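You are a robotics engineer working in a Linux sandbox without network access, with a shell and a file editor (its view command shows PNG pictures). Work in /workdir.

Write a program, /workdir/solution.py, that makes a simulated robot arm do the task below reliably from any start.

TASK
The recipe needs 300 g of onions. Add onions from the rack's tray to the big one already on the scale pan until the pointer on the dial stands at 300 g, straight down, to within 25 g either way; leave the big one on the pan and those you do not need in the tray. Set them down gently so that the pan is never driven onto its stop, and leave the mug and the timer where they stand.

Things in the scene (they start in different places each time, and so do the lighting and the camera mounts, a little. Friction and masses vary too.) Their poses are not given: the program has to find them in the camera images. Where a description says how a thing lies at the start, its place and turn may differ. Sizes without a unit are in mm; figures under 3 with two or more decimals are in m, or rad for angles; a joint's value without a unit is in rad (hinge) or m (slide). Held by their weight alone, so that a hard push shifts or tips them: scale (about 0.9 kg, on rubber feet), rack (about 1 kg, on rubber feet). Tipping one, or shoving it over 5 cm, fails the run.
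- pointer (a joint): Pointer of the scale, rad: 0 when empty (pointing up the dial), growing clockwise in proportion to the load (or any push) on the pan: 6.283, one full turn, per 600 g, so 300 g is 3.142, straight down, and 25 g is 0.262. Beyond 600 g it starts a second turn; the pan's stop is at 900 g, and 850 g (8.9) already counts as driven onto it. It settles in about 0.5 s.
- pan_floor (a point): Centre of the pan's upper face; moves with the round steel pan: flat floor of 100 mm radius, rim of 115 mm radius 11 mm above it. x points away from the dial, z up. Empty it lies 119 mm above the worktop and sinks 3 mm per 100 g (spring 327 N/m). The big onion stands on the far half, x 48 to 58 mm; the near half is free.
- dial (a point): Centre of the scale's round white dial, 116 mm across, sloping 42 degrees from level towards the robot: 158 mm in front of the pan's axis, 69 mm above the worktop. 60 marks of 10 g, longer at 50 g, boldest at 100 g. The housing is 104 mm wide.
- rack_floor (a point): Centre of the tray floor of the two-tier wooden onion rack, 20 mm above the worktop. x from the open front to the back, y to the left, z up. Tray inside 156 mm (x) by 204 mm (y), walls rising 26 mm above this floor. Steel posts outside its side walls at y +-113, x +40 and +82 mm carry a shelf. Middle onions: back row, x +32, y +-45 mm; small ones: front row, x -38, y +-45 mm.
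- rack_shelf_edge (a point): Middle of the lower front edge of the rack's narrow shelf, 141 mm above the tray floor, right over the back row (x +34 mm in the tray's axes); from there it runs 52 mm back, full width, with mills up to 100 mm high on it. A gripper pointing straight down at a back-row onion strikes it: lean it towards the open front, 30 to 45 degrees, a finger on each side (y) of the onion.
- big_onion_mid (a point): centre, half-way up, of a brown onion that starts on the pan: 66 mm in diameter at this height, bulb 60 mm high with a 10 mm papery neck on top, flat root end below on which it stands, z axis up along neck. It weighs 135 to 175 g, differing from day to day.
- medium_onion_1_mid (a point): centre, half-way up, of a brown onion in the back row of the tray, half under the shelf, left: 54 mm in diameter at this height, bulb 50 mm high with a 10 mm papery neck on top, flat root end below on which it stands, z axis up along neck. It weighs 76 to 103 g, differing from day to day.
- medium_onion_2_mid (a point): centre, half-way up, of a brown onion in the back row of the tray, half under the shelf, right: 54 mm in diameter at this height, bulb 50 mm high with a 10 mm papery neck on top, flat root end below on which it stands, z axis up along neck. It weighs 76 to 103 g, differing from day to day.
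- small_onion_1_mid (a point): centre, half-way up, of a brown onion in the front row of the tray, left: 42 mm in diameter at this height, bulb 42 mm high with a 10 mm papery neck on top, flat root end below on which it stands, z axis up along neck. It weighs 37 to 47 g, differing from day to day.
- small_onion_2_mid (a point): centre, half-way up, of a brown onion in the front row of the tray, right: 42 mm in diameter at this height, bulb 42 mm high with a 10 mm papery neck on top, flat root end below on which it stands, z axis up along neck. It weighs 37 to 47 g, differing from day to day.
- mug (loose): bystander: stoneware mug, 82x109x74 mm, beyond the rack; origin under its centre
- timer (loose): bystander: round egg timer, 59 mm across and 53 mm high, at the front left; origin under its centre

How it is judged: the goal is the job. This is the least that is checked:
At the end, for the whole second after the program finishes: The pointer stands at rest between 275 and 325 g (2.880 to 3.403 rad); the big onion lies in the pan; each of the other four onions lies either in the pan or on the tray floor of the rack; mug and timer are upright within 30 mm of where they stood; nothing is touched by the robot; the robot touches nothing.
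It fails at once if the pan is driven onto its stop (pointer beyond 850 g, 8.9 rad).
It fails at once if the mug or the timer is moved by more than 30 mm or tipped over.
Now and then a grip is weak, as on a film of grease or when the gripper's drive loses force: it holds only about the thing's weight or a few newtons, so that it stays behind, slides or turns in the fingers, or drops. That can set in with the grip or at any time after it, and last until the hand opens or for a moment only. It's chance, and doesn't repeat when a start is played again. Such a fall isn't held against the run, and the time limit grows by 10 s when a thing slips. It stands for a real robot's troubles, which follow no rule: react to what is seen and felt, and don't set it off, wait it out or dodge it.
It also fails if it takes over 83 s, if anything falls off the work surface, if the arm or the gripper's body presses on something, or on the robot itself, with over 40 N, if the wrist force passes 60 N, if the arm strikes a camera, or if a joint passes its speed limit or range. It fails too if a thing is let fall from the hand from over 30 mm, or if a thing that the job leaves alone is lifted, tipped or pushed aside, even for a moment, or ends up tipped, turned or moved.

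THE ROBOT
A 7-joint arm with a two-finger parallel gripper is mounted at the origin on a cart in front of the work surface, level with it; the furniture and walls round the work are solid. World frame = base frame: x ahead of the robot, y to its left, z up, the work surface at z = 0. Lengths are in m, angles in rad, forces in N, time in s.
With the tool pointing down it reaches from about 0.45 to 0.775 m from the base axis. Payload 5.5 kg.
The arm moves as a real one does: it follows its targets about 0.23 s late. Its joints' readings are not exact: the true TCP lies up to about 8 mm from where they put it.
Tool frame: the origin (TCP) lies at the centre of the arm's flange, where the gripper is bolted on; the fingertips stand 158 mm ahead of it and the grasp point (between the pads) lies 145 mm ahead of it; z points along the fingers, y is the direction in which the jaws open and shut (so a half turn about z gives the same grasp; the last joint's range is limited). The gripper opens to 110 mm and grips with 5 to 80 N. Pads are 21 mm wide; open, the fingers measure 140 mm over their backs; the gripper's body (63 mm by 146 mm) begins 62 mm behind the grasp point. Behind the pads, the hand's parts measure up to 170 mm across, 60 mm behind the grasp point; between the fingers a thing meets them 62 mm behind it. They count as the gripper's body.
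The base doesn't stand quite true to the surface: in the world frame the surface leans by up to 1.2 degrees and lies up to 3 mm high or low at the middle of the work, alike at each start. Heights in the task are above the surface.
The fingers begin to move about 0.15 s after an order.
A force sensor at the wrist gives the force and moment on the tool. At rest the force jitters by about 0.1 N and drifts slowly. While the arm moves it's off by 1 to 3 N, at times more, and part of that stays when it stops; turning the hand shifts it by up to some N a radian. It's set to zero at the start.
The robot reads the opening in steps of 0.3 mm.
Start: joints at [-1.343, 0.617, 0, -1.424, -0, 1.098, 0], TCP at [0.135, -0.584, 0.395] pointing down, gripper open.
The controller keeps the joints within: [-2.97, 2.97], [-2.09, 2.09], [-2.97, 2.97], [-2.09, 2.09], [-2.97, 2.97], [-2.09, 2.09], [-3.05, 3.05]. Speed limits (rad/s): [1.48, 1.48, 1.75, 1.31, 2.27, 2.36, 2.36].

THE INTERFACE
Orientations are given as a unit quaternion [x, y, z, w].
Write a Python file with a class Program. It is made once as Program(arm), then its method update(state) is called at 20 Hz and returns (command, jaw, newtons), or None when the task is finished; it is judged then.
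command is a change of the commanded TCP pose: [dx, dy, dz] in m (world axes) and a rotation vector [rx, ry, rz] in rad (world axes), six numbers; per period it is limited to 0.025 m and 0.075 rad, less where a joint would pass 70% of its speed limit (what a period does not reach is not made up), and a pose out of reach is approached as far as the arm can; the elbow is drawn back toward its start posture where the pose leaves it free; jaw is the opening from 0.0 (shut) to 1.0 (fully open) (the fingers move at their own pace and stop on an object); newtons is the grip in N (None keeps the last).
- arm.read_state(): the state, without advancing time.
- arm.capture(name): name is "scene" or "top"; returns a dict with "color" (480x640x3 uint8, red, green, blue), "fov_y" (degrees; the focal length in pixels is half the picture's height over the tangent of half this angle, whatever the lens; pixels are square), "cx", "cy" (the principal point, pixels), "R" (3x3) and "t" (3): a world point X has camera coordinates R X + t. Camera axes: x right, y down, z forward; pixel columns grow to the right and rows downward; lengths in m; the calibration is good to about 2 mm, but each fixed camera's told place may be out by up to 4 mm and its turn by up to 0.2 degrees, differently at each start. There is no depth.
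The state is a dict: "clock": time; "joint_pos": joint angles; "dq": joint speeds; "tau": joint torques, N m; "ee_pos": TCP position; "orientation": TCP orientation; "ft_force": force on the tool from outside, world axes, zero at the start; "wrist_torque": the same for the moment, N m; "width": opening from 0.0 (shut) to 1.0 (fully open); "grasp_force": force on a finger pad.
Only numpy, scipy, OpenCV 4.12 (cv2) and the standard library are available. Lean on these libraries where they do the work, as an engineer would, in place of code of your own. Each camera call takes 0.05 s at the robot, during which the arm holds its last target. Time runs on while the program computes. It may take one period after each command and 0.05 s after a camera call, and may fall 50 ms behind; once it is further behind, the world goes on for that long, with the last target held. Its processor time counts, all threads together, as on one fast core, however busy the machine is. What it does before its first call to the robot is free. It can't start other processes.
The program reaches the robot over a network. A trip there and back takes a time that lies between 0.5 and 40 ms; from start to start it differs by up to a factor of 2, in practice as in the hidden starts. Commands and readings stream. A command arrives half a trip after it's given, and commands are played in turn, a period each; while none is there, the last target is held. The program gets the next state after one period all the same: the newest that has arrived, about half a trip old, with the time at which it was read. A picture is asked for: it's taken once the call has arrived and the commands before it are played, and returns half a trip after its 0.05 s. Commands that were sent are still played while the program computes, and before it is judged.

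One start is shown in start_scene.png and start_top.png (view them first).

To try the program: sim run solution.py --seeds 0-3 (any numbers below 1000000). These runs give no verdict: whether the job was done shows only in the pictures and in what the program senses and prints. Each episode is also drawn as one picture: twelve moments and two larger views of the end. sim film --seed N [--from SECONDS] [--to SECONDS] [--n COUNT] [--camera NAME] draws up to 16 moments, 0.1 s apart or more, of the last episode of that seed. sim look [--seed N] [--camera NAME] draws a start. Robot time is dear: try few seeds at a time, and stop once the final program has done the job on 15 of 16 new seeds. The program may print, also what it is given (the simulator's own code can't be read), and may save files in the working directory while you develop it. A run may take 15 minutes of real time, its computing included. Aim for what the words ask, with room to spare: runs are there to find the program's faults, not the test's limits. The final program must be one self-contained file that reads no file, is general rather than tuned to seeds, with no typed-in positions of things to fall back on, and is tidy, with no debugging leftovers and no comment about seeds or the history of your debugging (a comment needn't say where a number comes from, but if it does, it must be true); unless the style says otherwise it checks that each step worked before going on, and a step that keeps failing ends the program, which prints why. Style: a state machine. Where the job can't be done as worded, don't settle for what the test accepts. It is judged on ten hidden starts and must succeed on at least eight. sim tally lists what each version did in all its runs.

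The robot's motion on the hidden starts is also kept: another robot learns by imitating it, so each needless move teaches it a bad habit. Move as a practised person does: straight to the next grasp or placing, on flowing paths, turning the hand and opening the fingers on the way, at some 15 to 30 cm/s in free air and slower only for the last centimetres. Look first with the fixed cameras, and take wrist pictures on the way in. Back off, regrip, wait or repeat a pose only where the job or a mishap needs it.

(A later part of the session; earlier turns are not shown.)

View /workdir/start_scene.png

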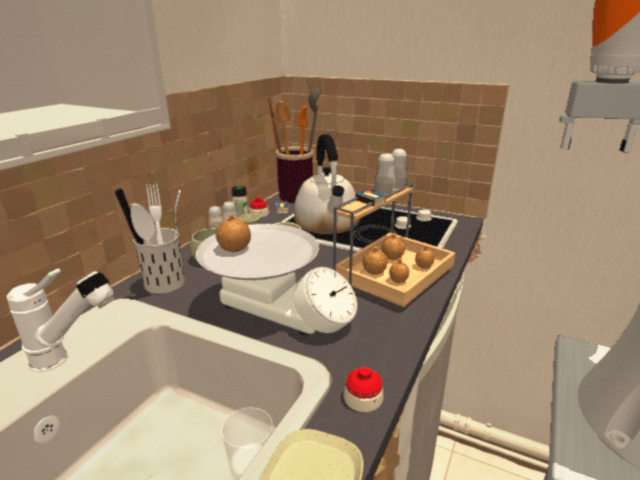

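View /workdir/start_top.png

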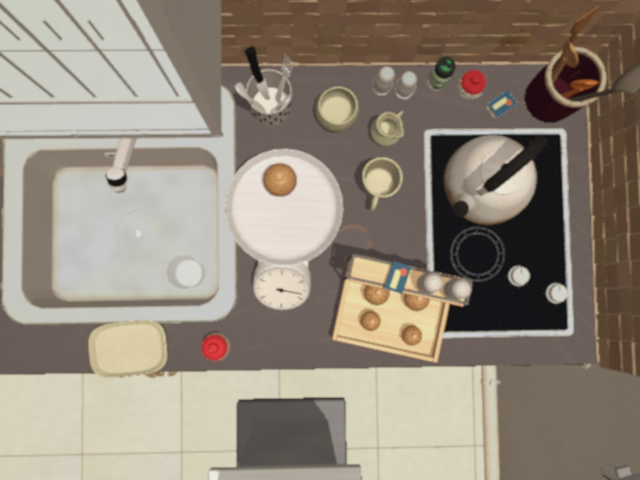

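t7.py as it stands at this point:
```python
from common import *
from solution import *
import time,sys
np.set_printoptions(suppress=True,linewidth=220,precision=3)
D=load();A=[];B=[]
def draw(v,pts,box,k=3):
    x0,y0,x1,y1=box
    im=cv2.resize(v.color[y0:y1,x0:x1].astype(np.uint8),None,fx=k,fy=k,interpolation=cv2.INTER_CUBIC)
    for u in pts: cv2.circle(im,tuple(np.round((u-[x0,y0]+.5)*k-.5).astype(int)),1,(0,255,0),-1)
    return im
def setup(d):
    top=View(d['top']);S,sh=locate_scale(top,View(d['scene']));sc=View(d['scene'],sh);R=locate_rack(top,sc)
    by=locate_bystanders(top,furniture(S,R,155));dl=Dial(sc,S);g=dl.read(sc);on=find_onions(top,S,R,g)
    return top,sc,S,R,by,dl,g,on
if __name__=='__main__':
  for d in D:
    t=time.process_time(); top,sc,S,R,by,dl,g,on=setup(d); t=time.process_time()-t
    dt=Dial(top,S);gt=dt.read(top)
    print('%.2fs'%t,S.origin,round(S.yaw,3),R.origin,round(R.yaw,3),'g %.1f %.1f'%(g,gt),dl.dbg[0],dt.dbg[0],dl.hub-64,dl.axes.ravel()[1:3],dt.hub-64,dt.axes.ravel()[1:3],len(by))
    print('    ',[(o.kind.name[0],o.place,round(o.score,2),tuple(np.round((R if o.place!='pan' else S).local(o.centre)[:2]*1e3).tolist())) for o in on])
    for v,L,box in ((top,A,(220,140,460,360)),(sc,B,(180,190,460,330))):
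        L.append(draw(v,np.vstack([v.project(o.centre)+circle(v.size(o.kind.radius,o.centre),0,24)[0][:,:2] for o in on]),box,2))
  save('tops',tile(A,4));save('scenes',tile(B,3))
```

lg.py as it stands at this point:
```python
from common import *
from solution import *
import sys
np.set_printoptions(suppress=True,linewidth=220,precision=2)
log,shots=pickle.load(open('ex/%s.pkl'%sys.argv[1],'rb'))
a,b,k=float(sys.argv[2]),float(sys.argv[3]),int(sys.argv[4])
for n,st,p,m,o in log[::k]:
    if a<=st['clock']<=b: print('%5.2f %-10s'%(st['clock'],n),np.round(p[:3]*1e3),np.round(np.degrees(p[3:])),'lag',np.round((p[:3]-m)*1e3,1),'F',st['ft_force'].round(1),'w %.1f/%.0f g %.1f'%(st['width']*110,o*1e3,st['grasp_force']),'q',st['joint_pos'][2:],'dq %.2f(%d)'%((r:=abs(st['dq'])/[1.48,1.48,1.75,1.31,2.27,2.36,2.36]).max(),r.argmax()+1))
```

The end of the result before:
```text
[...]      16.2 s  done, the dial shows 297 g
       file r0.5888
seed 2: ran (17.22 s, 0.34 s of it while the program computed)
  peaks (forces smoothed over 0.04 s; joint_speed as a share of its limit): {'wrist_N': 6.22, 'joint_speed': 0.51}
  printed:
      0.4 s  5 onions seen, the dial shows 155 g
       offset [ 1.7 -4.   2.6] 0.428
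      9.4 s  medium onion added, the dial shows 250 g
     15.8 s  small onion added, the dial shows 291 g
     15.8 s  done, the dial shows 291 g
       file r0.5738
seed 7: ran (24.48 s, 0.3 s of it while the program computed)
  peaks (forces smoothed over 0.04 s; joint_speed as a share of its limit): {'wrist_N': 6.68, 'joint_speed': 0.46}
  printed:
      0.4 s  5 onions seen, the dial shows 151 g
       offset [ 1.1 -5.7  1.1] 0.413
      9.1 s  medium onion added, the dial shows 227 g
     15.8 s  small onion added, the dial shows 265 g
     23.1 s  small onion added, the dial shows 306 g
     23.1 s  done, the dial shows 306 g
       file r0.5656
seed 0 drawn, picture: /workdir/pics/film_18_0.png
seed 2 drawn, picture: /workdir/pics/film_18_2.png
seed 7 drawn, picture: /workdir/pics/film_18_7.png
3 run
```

```bash
cd /workdir; cat > an.py <<'E'
from t7 import *
import matplotlib; matplotlib.use('Agg')
E
python3 -c "import matplotlib" ; cat > an.py <<'E'
from t7 import *
ims=[]
for f in sys.argv[1:]:
    log,shots=pickle.load(open('ex/%s.pkl'%f,'rb'))
    top,sc,S,R,by,dl,g,on=setup({'top':shots[0][3],'scene':shots[1][3]}); sh=sc.centre-View(shots[1][3]).centre
    print(f)
    for n,a,b,c,now in shots[2:]:
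        if n=='scene':
            r=dl.read(View(c,sh)); z=[Hand.tool(x).world([0,0,.145])[2]*1e3 for x in (a,b)]
            print('  %-10s %.3f %.3f z %.1f %.1f  %.1f'%(now,a['clock'],b['clock'],*z,r or -1),dl.dbg[0],round(dl.dbg[1],2),b['ft_force'].round(1))
        if now=='sight_hand':
            v=View(c,sh if n=='scene' else (0,0)); H=Hand.tool(b); off=[x[3] for x in log if x[0]=='grip'][0]-[Hand.tool(x[1]).world([0,0,.145]) for x in log if x[0]=='grip'][0]
            w=b['width']*.055; e=H.local(v.camera.origin)
            P=np.vstack([box_edges(*HOUSING,e)[0],box_edges([-.0105,w,.1],[.0105,w+.015,.158],e,True)[0],box_edges([-.0105,-w-.015,.1],[.0105,-w,.158],e,True)[0]])
            o=np.round(v.project(H.world([0,0,.09]))).astype(int)
            ims.append(draw(v,v.project(H.world(P)+off),(o[0]-55,o[1]-55,o[0]+55,o[1]+55),5))
save('z',tile(ims,2 if len(ims)<7 else 4))
E
python3 an.py r0.5888 r0.5738 r0.5656; python3 lg.py r0.5888 3 10 2 | cut -c1-130
```

View /workdir/pics/z.png

View /workdir/pics/film_18_7.png

```text
r0.5888
  look       0.325 0.383 z 250.0 250.0  154.0 [151.98  156.105] 0.4 [ 0.  -0.1 -0. ]
  look       0.433 0.492 z 250.0 250.0  154.0 [151.952 156.138] 0.41 [-0.   0.  -0.1]
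  sight_hand 3.375 3.433 z 98.9 96.4  154.0 [151.835 156.106] 0.41 [-0.9 -0.1 -0.6]
  set_down   7.033 7.092 z 162.0 158.7  152.9 [152.416 153.305] 0.34 [-1.1  0.3 -1.2]
  set_down   7.142 7.200 z 156.2 153.9  152.8 [152.241 153.358] 0.34 [-0.9 -0.1 -1.7]
  set_down   7.250 7.308 z 152.3 150.8  152.9 [152.39  153.454] 0.34 [-0.6 -0.6 -1.6]
  set_down   7.358 7.417 z 149.6 148.4  153.0 [152.593 153.432] 0.34 [-1.3 -0.5 -1.3]
  set_down   7.467 7.533 z 147.3 146.1  152.8 [152.243 153.349] 0.34 [-0.5 -0.1 -1.3]
  set_down   7.583 7.642 z 145.1 144.0  152.8 [152.238 153.398] 0.34 [-0.8 -0.4 -1.6]
  set_down   7.692 7.750 z 143.1 142.1  152.8 [152.202 153.405] 0.34 [-1.1 -0.2 -1.3]
  set_down   7.800 7.858 z 141.2 140.1  152.8 [152.308 153.383] 0.34 [-0.4 -0.4 -0.9]
  set_down   7.908 7.967 z 139.2 138.1  152.8 [152.237 153.358] 0.34 [-1.  -0.5 -1.3]
  set_down   8.017 8.083 z 137.2 136.0  152.8 [152.267 153.398] 0.34 [-1.2 -0.2 -0.4]
  set_down   8.133 8.192 z 135.0 134.1  195.1 [196.511 193.624] 0.38 [-1.  -0.2 -0.3]
  weigh      9.142 9.200 z 160.4 166.0  255.1 [255.29  254.837] 0.36 [-0.8 -1.4 -0.8]
  weigh      9.250 9.308 z 170.4 174.3  254.8 [254.927 254.761] 0.37 [-1.6 -1.2 -0.2]
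  set_down   13.958 14.017 z 155.2 151.9  256.1 [255.243 257.037] 0.43 [-1.3 -0.3 -0.6]
  set_down   14.067 14.133 z 149.3 146.7  256.1 [255.109 257.015] 0.42 [-1.3 -0.4 -0.7]
  set_down   14.183 14.242 z 145.1 143.7  256.1 [255.24  257.002] 0.43 [-1.4 -0.7 -0.5]
  set_down   14.292 14.350 z 142.5 141.3  256.1 [255.179 257.013] 0.42 [-1.1 -0.6 -0.5]
  set_down   14.400 14.458 z 140.3 139.2  256.1 [255.121 257.028] 0.42 [-1.2 -1.  -0.5]
  set_down   14.508 14.567 z 138.2 137.2  256.2 [255.267 257.035] 0.42 [-1.3 -1.1 -0.2]
  set_down   14.617 14.683 z 136.2 135.0  256.1 [255.143 257.071] 0.42 [-1.2 -0.5 -0.5]
  set_down   14.733 14.792 z 134.0 133.0  256.1 [255.202 257.046] 0.42 [-1.1 -0.7 -0.3]
  set_down   14.842 14.900 z 132.1 131.1  256.1 [255.113 257.048] 0.42 [-1.4 -1.  -0.6]
  set_down   14.950 15.008 z 130.2 129.1  256.1 [255.202 257.065] 0.42 [-1.6 -0.8 -0.2]
  set_down   15.058 15.117 z 128.2 127.2  305.3 [305.185 305.422] 0.36 [-1.5 -0.6  0.9]
  weigh      16.067 16.133 z 161.5 169.4  297.1 [297.273 296.848] 0.36 [-0.8 -0.7 -0.7]
  weigh      16.183 16.242 z 174.6 179.3  297.0 [297.225 296.868] 0.36 [-0.8 -1.1  0.7]
r0.5738
  look       0.325 0.383 z 250.0 250.0  155.0 [152.928 157.024] 0.51 [-0.1 -0.1  0.1]
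  look       0.433 0.500 z 250.0 250.0  155.0 [153.034 157.041] 0.5 [-0.1  0.  -0. ]
  sight_hand 3.833 3.892 z 104.8 102.2  155.0 [153.007 157.049] 0.51 [ 0.4  0.4 -0.1]
  set_down   7.242 7.308 z 163.4 159.1  155.1 [153.17  157.082] 0.51 [ 0.   0.2 -0.9]
  set_down   7.358 7.417 z 156.5 154.2  155.0 [152.882 157.021] 0.51 [ 0.2 -0.1 -1. ]
  set_down   7.467 7.525 z 152.5 151.0  155.0 [152.997 157.027] 0.51 [ 0.2  0.2 -0.3]
  set_down   7.575 7.642 z 149.8 148.5  155.0 [153.013 157.042] 0.51 [-0.1 -0.1 -0.4]
  set_down   7.692 7.750 z 147.4 146.4  155.0 [152.98  157.101] 0.5 [ 0.   0.  -1.3]
  set_down   7.800 7.867 z 145.4 144.2  155.0 [153.031 157.064] 0.5 [-0.7  0.  -0.6]
  set_down   7.917 7.975 z 143.3 142.3  155.0 [152.968 157.004] 0.5 [-0.3 -0.2 -0.3]
  set_down   8.025 8.083 z 141.4 140.4  155.0 [153.027 157.066] 0.51 [-0.3  0.5  0. ]
  set_down   8.133 8.200 z 139.4 138.2  155.1 [153.177 157.045] 0.5 [-0.   0.1  0.4]
  set_down   8.250 8.308 z 137.3 136.3  196.4 [196.495 196.389] 0.53 [-0.4  0.4 -0.1]
  weigh      9.258 9.317 z 164.3 170.3  249.6 [249.83  249.277] 0.47 [-0.3 -0.3  0.4]
  weigh      9.367 9.433 z 175.0 179.6  249.6 [249.949 249.277] 0.47 [0.3 0.6 1.7]
  set_down   13.733 13.792 z 155.9 152.5  249.6 [249.991 249.254] 0.47 [ 0.2 -0.2 -0.3]
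  set_down   13.842 13.900 z 149.9 147.5  249.6 [249.883 249.25 ] 0.47 [0.2 0.4 0. ]
  set_down   13.950 14.017 z 145.9 144.1  249.6 [249.904 249.253] 0.47 [-0.5 -0.4 -0.6]
  set_down   14.067 14.125 z 142.9 141.7  249.6 [249.992 249.247] 0.48 [ 0.2  0.3 -0.3]
  set_down   14.175 14.233 z 140.7 139.6  249.5 [249.873 249.211] 0.47 [-0.1  0.3 -0.3]
  set_down   14.283 14.350 z 138.7 137.5  249.6 [249.9   249.265] 0.47 [-0.1  0.1 -0.3]
  set_down   14.400 14.458 z 136.5 135.5  249.6 [249.953 249.279] 0.47 [-0.2  0.3 -0.3]
  set_down   14.508 14.567 z 134.6 133.6  249.6 [249.9   249.232] 0.47 [-0.4  0.5  0.2]
  set_down   14.617 14.683 z 132.6 131.4  249.6 [249.955 249.267] 0.47 [-0.1  0.2  0.5]
  set_down   14.733 14.792 z 130.5 129.5  299.1 [300.29  297.881] 0.41 [-0.6  0.1  0.9]
  weigh      15.742 15.800 z 163.8 170.7  291.0 [291.551 290.474] 0.43 [0.2 1.1 1.4]
  weigh      15.850 15.917 z 176.1 181.6  291.1 [291.755 290.529] 0.43 [-0.1  1.4  1.2]
r0.5656
  look       0.308 0.358 z 250.0 250.0  150.9 [149.342 152.514] 0.43 [ 0.   0.1 -0.1]
  look       0.408 0.467 z 250.0 250.0  151.0 [149.378 152.524] 0.43 [ 0.1 -0.   0. ]
  sight_hand 3.467 3.525 z 102.6 100.0  150.9 [149.285 152.517] 0.42 [-0.2  0.4  0.1]
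  set_down   6.975 7.025 z 163.9 160.9  149.9 [150.363 149.488] 0.37 [-0.5  0.8 -0.5]
  set_down   7.075 7.133 z 158.3 155.9  149.8 [150.16  149.461] 0.37 [-0.9  0.2 -0.7]
  set_down   7.183 7.233 z 154.2 152.8  149.7 [150.015 149.422] 0.37 [-1.1  0.2  0. ]
  set_down   7.283 7.342 z 151.5 150.2  149.8 [150.164 149.4  ] 0.37 [-0.2  0.3 -0.4]
  set_down   7.392 7.442 z 149.1 148.1  149.8 [150.323 149.344] 0.37 [-0.6  0.2 -0.7]
  set_down   7.492 7.550 z 147.1 146.0  149.8 [150.281 149.384] 0.37 [-0.8 -0.2 -0.4]
  set_down   7.600 7.650 z 145.0 144.0  149.8 [150.202 149.343] 0.37 [-0.   0.5 -0.7]
  set_down   7.700 7.758 z 143.1 142.0  149.8 [150.172 149.409] 0.37 [-0.6  0.4 -0.6]
  set_down   7.808 7.858 z 141.0 140.0  149.8 [150.258 149.322] 0.37 [-0.1  0.3 -0.3]
  set_down   7.908 7.967 z 139.1 138.0  149.8 [150.054 149.506] 0.37 [-0.7  0.1  0.4]
  set_down   8.017 8.067 z 137.0 136.1  197.0 [198.608 195.406] 0.41 [-0.7  0.1  0.4]
  weigh      9.017 9.075 z 165.1 171.0  226.7 [226.63  226.729] 0.39 [-0.5  0.9  0.4]
  weigh      9.125 9.175 z 175.6 179.1  226.6 [226.669 226.585] 0.39 [-0.3  0.1  0.3]
  set_down   13.675 13.733 z 157.5 154.1  227.2 [226.715 227.777] 0.42 [-0.3 -0.2 -1.3]
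  set_down   13.783 13.833 z 151.6 149.6  227.2 [226.591 227.82 ] 0.43 [-0.4  0.  -0.3]
  set_down   13.883 13.942 z 148.0 146.4  227.2 [226.607 227.854] 0.42 [-0.6  0.1 -0.6]
  set_down   13.992 14.042 z 145.1 144.1  227.4 [226.914 227.826] 0.41 [-0.7 -0.3 -0.6]
  set_down   14.092 14.150 z 143.0 141.8  227.1 [226.47  227.824] 0.42 [-0.8 -0.2  0.1]
  set_down   14.200 14.250 z 140.8 139.8  227.3 [226.721 227.924] 0.42 [-1.1 -0.4 -0. ]
  set_down   14.300 14.358 z 138.9 137.7  227.3 [226.721 227.87 ] 0.42 [-0.6 -0.5 -0.3]
  set_down   14.408 14.458 z 136.7 135.8  227.2 [226.556 227.824] 0.43 [-0.6 -0.4 -0.5]
  set_down   14.508 14.567 z 134.8 133.7  227.2 [226.569 227.846] 0.42 [-0.4  0.2 -0.5]
  set_down   14.617 14.667 z 132.7 131.8  227.3 [226.649 227.883] 0.42 [-0.9  0.2 -0.2]
  set_down   14.717 14.775 z 130.8 129.7  282.3 [282.065 282.581] 0.4 [-0.9  0.2  1.2]
  weigh      15.725 15.775 z 165.2 171.2  265.4 [264.759 266.01 ] 0.41 [ 0.9 -0.1  0.5]
  weigh      15.825 15.883 z 176.6 181.5  265.4 [264.843 265.983] 0.42 [-0.7  0.5  1.4]
  set_down   20.983 21.033 z 157.7 154.3  265.7 [264.434 266.918] 0.45 [-0.2  0.5 -0.9]
  set_down   21.083 21.142 z 151.4 148.7  265.8 [264.661 266.925] 0.46 [ 0.1  0.1 -0.5]
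  set_down   21.192 21.242 z 146.9 145.5  265.7 [264.565 266.895] 0.46 [-0.1  0.2 -0.2]
  set_down   21.292 21.350 z 144.2 142.9  265.6 [264.403 266.874] 0.46 [-0.4  0.6 -0.3]
  set_down   21.400 21.450 z 141.8 140.7  265.7 [264.488 266.896] 0.46 [-0.3  0.3  0.3]
  set_down   21.500 21.558 z 139.7 138.6  265.8 [264.627 266.912] 0.45 [-0.5  0.4 -0.4]
  set_down   21.608 21.658 z 137.6 136.6  265.7 [264.565 266.927] 0.46 [-0.1  0.6 -0.4]
  set_down   21.708 21.767 z 135.7 134.6  265.7 [264.491 266.87 ] 0.46 [-0.   0.  -0.3]
  set_down   21.817 21.867 z 133.6 132.6  265.8 [264.658 266.9  ] 0.45 [-0.1  0.1 -0. ]
  set_down   21.917 21.975 z 131.7 130.6  268.9 [267.889 269.848] 0.46 [-0.5  0.5  0.5]
  set_down   22.025 22.075 z 129.6 128.7  334.5 [334.734 334.178] 0.37 [-0.7  0.1  1.1]
  weigh      23.025 23.083 z 164.6 171.4  305.6 [305.48  305.806] 0.44 [-1.1 -0.1 -0.1]
  weigh      23.133 23.183 z 176.7 180.8  305.6 [305.463 305.819] 0.44 [-0.5  0.8  1.2]
 3.02 reach      [ 518. -185.  102.] [-12.  27.] lag [ 29.9  19.2 -22.3] F [-1.1 -1.7  1. ] w 66.9/67 g 0.0 q [ 0.19 -2.04 -0.23  
 3.12 reach      [ 523. -184.   97.] [-12.  28.] lag [ 21.6  10.5 -18.7] F [ 0.2  0.7 -1.3] w 66.9/67 g 0.0 q [ 0.18 -2.04 -0.24  
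 3.22 reach      [ 526. -184.   93.] [-12.  29.] lag [ 15.1   4.7 -14.9] F [-0.9 -0.8 -0.1] w 66.9/67 g 0.0 q [ 0.16 -2.04 -0.24  
 3.32 sight_hand [ 529. -188.   93.] [-12.  29.] lag [ 10.3   1.8 -11.7] F [ 0.  -1.3 -0.8] w 66.9/67 g 0.0 q [ 0.15 -2.04 -0.24  
 3.53 sight_hand [ 531. -187.   89.] [-12.  29.] lag [ 4.8  0.5 -7.5] F [-0.7  0.1 -1.2] w 66.9/67 g 0.0 q [ 0.13 -2.04 -0.25 -0.0
 3.63 sight_hand [ 535. -187.   83.] [-12.  30.] lag [  6.3   0.6 -11. ] F [-1.5 -0.6 -1.1] w 66.9/67 g 0.0 q [ 0.13 -2.04 -0.24 -
 3.73 sight_hand [ 539. -187.   76.] [-12.  31.] lag [  9.    0.4 -15.6] F [-1.1 -0.3 -0.2] w 66.9/67 g 0.0 q [ 0.12 -2.04 -0.24 -
 3.83 sight_hand [ 546. -188.   66.] [-12.  33.] lag [ 13.3  -1.  -21. ] F [-0.6 -0.6  0.4] w 66.9/67 g 0.0 q [ 0.11 -2.04 -0.24 -
 3.93 sight_hand [ 552. -190.   57.] [-12.  35.] lag [ 15.7  -2.4 -23.1] F [-1.9  0.4 -0.4] w 66.9/67 g 0.0 q [ 0.1  -2.03 -0.23 -
 4.03 sight_hand [ 557. -191.   51.] [-12.  36.] lag [ 14.7  -2.8 -21.1] F [-1.7  0.2  0.3] w 66.9/67 g 0.0 q [ 0.09 -2.03 -0.22 -
 4.13 sight_hand [ 560. -191.   47.] [-12.  37.] lag [ 12.2  -2.6 -17. ] F [-0.7 -2.4 -1.1] w 66.9/67 g 0.0 q [ 0.07 -2.03 -0.22 -
 4.23 sight_hand [ 562. -192.   44.] [-12.  37.] lag [  9.4  -2.1 -13. ] F [-0.7 -1.3 -0.5] w 66.9/67 g 0.0 q [ 0.07 -2.02 -0.21 -
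 4.33 grip       [ 562. -192.   44.] [-12.  37.] lag [ 5.4 -1.2 -7.4] F [-1.4 -0.3 -1.1] w 66.9/67 g 0.0 q [ 0.06 -2.01 -0.2  -0.3
 4.43 grip       [ 562. -192.   44.] [-12.  37.] lag [ 2.5 -0.6 -3.4] F [-1.  -0.1 -1.3] w 66.9/67 g 0.0 q [ 0.06 -2.01 -0.2  -0.3
 4.53 grip       [ 562. -192.   44.] [-12.  37.] lag [ 1.1 -0.3 -1.4] F [-0.5 -0.1 -0.9] w 66.9/0 g 0.0 q [ 0.06 -2.01 -0.2  -0.34
 4.63 grip       [ 562. -192.   44.] [-12.  37.] lag [ 0.5 -0.1 -0.5] F [-0.8 -0.2 -0.6] w 66.9/0 g 0.0 q [ 0.06 -2.   -0.2  -0.34
 4.73 carry      [ 561. -192.   45.] [-12.  37.] lag [-0.9  0.2  1.3] F [-1.8  0.3  2.1] w 52.6/0 g 20.0 q [ 0.06 -2.   -0.2  -0.3
 4.83 carry      [ 558. -191.   49.] [-12.  36.] lag [-3.9  0.8  5.2] F [-2.7  0.9  3.7] w 52.6/0 g 20.0 q [ 0.06 -2.   -0.2  -0.3
 4.93 carry      [ 554. -190.   55.] [-12.  35.] lag [-7.1  1.5  9.9] F [-0.4  0.2 -2.1] w 52.6/0 g 20.0 q [ 0.06 -2.01 -0.2  -0.3
 5.03 carry      [ 549. -189.   62.] [-12.  34.] lag [-10.9   2.3  15.2] F [-0.3 -0.6 -2.3] w 52.6/0 g 20.0 q [ 0.06 -2.01 -0.2  -
 5.13 carry      [ 541. -187.   73.] [-12.  32.] lag [-15.9   3.3  21.8] F [-1.6 -0.7 -3.4] w 52.6/0 g 20.0 q [ 0.06 -2.01 -0.2  -
 5.23 carry      [ 530. -185.   88.] [-12.  29.] lag [-22.5   4.7  30.8] F [-0.  -1.2 -2.7] w 52.6/0 g 20.0 q [ 0.07 -2.02 -0.21 -
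 5.33 carry      [ 519. -180.  104.] [-12.  26.] lag [-26.5   8.6  37.6] F [-0.5 -0.5 -3.4] w 52.6/0 g 20.0 q [ 0.08 -2.03 -0.21 -
 5.43 carry      [ 512. -165.  120.] [-11.  23.] lag [-24.9  21.2  41.7] F [-0.9 -0.9 -2.4] w 52.6/0 g 20.0 q [ 0.1  -2.03 -0.22 -
 5.53 carry      [ 509. -142.  136.] [-9. 22.] lag [-18.9  39.9  43.2] F [-0.8 -2.1 -0.9] w 52.6/0 g 20.0 q [ 0.12 -2.04 -0.22 -0.
 5.63 carry      [ 509. -117.  149.] [-8. 21.] lag [-11.1  55.   40.9] F [-2.8 -1.4 -1.4] w 52.6/0 g 20.0 q [ 0.15 -2.04 -0.22  0.
 5.73 carry      [512. -92. 160.] [-6. 20.] lag [-2.5 64.  36.7] F [-0.1 -2.5  0.7] w 52.6/0 g 20.0 q [ 0.16 -2.04 -0.21  0.13  0.
 5.83 carry      [521. -67. 169.] [-4. 20.] lag [ 9.3 67.6 31.6] F [-0.7 -2.3 -1.2] w 52.6/0 g 20.0 q [ 0.17 -2.04 -0.2   0.2   0.
 5.93 carry      [536. -43. 176.] [-3. 22.] lag [22.9 67.  26.1] F [-0.  -0.2  0.8] w 52.6/0 g 20.0 q [ 0.18 -2.04 -0.2   0.25  0.
 6.03 carry      [554. -22. 181.] [-1. 23.] lag [35.7 63.9 20.5] F [-1.4 -0.4 -0.3] w 52.6/0 g 20.0 q [ 0.18 -2.04 -0.19  0.28  0.
 6.13 carry      [575.  -3. 184.] [ 0. 26.] lag [46.3 59.2 15.1] F [-3.  -0.5 -0.6] w 52.6/0 g 20.0 q [ 0.17 -2.02 -0.2   0.29  0.
 6.23 carry      [598.  14. 186.] [ 2. 28.] lag [54.3 54.3 10.4] F [-3.2 -0.9 -0.5] w 52.6/0 g 20.0 q [ 0.16 -2.   -0.2   0.29  0.
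 6.33 carry      [621.  30. 186.] [ 3. 31.] lag [59.4 50.6  6.1] F [-3.  -1.2  0.3] w 52.6/0 g 20.0 q [ 0.14 -1.97 -0.21  0.27  0.
 6.43 carry      [642.  45. 184.] [ 4. 33.] lag [60.  47.2  0.5] F [-2.5 -0.4 -1.8] w 52.6/0 g 20.0 q [ 0.12 -1.94 -0.22  0.25  0.
 6.53 carry      [657.  56. 179.] [ 5. 35.] lag [53.  40.5 -5.6] F [-3.  -1.7 -0.7] w 52.6/0 g 20.0 q [ 0.1  -1.9  -0.23  0.21  0.
 6.63 carry      [667.  63. 173.] [ 5. 36.] lag [ 41.4  31.4 -11.3] F [-0.6 -0.1 -1.2] w 52.6/0 g 20.0 q [ 0.08 -1.87 -0.23  0.17 
 6.73 carry      [672.  67. 166.] [ 6. 37.] lag [ 28.9  21.7 -15.4] F [-0.6 -0.5 -0.8] w 52.6/0 g 20.0 q [ 0.06 -1.84 -0.24  0.13 
 6.83 carry      [675.  69. 160.] [ 6. 37.] lag [ 17.8  13.4 -16.9] F [ 0.7 -0.6 -1. ] w 52.6/0 g 20.0 q [ 0.04 -1.82 -0.23  0.1  
 6.93 carry      [675.  69. 155.] [ 6. 37.] lag [  9.7   7.1 -15.7] F [-0.3  0.3 -0.9] w 52.6/0 g 20.0 q [ 0.02 -1.8  -0.23  0.07 
 7.03 set_down   [675.  69. 151.] [ 6. 37.] lag [  2.9   2.1 -10.2] F [ 0.1 -1.  -1.6] w 52.6/0 g 20.0 q [ 0.01 -1.79 -0.22  0.05 
 7.25 set_down   [675.  69. 147.] [ 6. 37.] lag [ 0.5  0.3 -6.2] F [-0.8 -0.2 -2.6] w 52.6/0 g 20.0 q [ 0.   -1.79 -0.21  0.02  0.
 7.47 set_down   [675.  69. 143.] [ 6. 37.] lag [ 0.1  0.1 -5.5] F [-0.9 -0.4 -1.8] w 52.6/0 g 20.0 q [-0.   -1.79 -0.2   0.01  0.
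 7.69 set_down   [675.  69. 139.] [ 6. 37.] lag [ 0.1  0.  -5.6] F [-0.9 -0.1 -1.4] w 52.6/0 g 20.0 q [-0.01 -1.79 -0.19  0.    0.
 7.91 set_down   [675.  69. 135.] [ 6. 37.] lag [ 0.1  0.  -5.6] F [-0.7  0.2 -1.1] w 52.6/0 g 20.0 q [-0.01 -1.79 -0.18 -0.01  0.
 8.13 set_down   [675.  69. 135.] [ 6. 37.] lag [ 0.  -0.  -1.5] F [-0.9 -0.5 -1.1] w 52.6/0 g 20.0 q [-0.01 -1.78 -0.17 -0.01  0.
 8.29 release    [675.  69. 135.] [ 6. 37.] lag [ 0.  -0.   0.2] F [-0.8 -0.7 -0.6] w 52.6/68 g 20.0 q [-0.01 -1.78 -0.17 -0.02  0
 8.39 release    [675.  69. 135.] [ 6. 37.] lag [0.  0.  0.5] F [-1.2 -0.9  0.2] w 52.6/68 g 20.0 q [-0.01 -1.78 -0.17 -0.02  0.18
 8.49 release    [674.  69. 137.] [ 6. 37.] lag [-1.1 -0.1  1.8] F [-1.  -0.6 -0.1] w 64.8/68 g 0.0 q [-0.01 -1.78 -0.16 -0.02  0.
 8.59 release    [671.  69. 141.] [ 6. 37.] lag [-4.  -0.4  5.5] F [-0.8 -0.5 -0.6] w 67.5/68 g 0.0 q [-0.01 -1.78 -0.16 -0.02  0.
 8.69 release    [667.  68. 146.] [ 6. 37.] lag [-7.4 -0.8 10.1] F [-0.8 -0.6 -1. ] w 67.8/68 g 0.0 q [-0.01 -1.79 -0.15 -0.02  0.
 8.79 release    [661.  68. 154.] [ 6. 37.] lag [-11.4  -1.2  15.4] F [ 0.1 -0.4 -1. ] w 67.8/68 g 0.0 q [-0.01 -1.79 -0.15 -0.02 
 8.89 release    [653.  67. 165.] [ 6. 37.] lag [-16.5  -1.7  22. ] F [-0.9 -1.  -1.2] w 68.2/68 g 0.0 q [-0.01 -1.8  -0.14 -0.01 
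 8.99 release    [645.  66. 176.] [ 6. 37.] lag [-19.7  -2.   26.4] F [-0.7 -1.3 -0.3] w 68.2/68 g 0.0 q [-0.01 -1.82 -0.14 -0.01 
 9.09 release    [639.  65. 183.] [ 6. 37.] lag [-18.9  -1.9  25.1] F [-1.5 -1.4 -0.3] w 68.2/68 g 0.0 q [-0.01 -1.84 -0.13 -0.   
 9.25 reach      [638.  64. 183.] [ 6. 37.] lag [-9.2 -2.2  9.8] F [-1.5 -0.7  0.5] w 68.2/63 g 0.0 q [-0.01 -1.87 -0.13  0.01  0.
 9.41 reach      [635.  61. 182.] [ 5. 36.] lag [-6.7 -5.1  1.2] F [-1.4 -0.4  0.3] w 68.2/63 g 0.0 q [-0.   -1.89 -0.13  0.02  0.
 9.51 reach      [630.  55. 181.] [ 5. 36.] lag [-9.4 -9.2 -1.4] F [-0.9 -0.1 -0.8] w 65.1/63 g 0.0 q [-0.   -1.89 -0.12  0.02  0.
 9.61 reach      [623.  48. 179.] [ 5. 35.] lag [-13.4 -14.1  -3.2] F [ 0.2 -0.6  0.5] w 63.3/63 g 0.0 q [-0.   -1.9  -0.12  0.03 
 9.71 reach      [614.  38. 176.] [ 4. 33.] lag [-18.9 -20.4  -5. ] F [-0.9 -0.2 -1. ] w 63.0/63 g 0.0 q [ 0.   -1.9  -0.12  0.04 
 9.81 reach      [601.  23. 173.] [ 3. 32.] lag [-26.7 -29.2  -7.4] F [-0.5 -0.1 -0.4] w 63.0/63 g 0.0 q [ 0.   -1.91 -0.12  0.05 
 9.91 reach      [583.   3. 167.] [ 1. 29.] lag [-36.9 -41.  -10.4] F [-0.7  1.3 -1.1] w 63.0/63 g 0.0 q [ 0.01 -1.92 -0.12  0.06 
Traceback (most recent call last):
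  File "<string>", line 1, in <module>
    import matplotlib
ModuleNotFoundError: No module named 'matplotlib'
```

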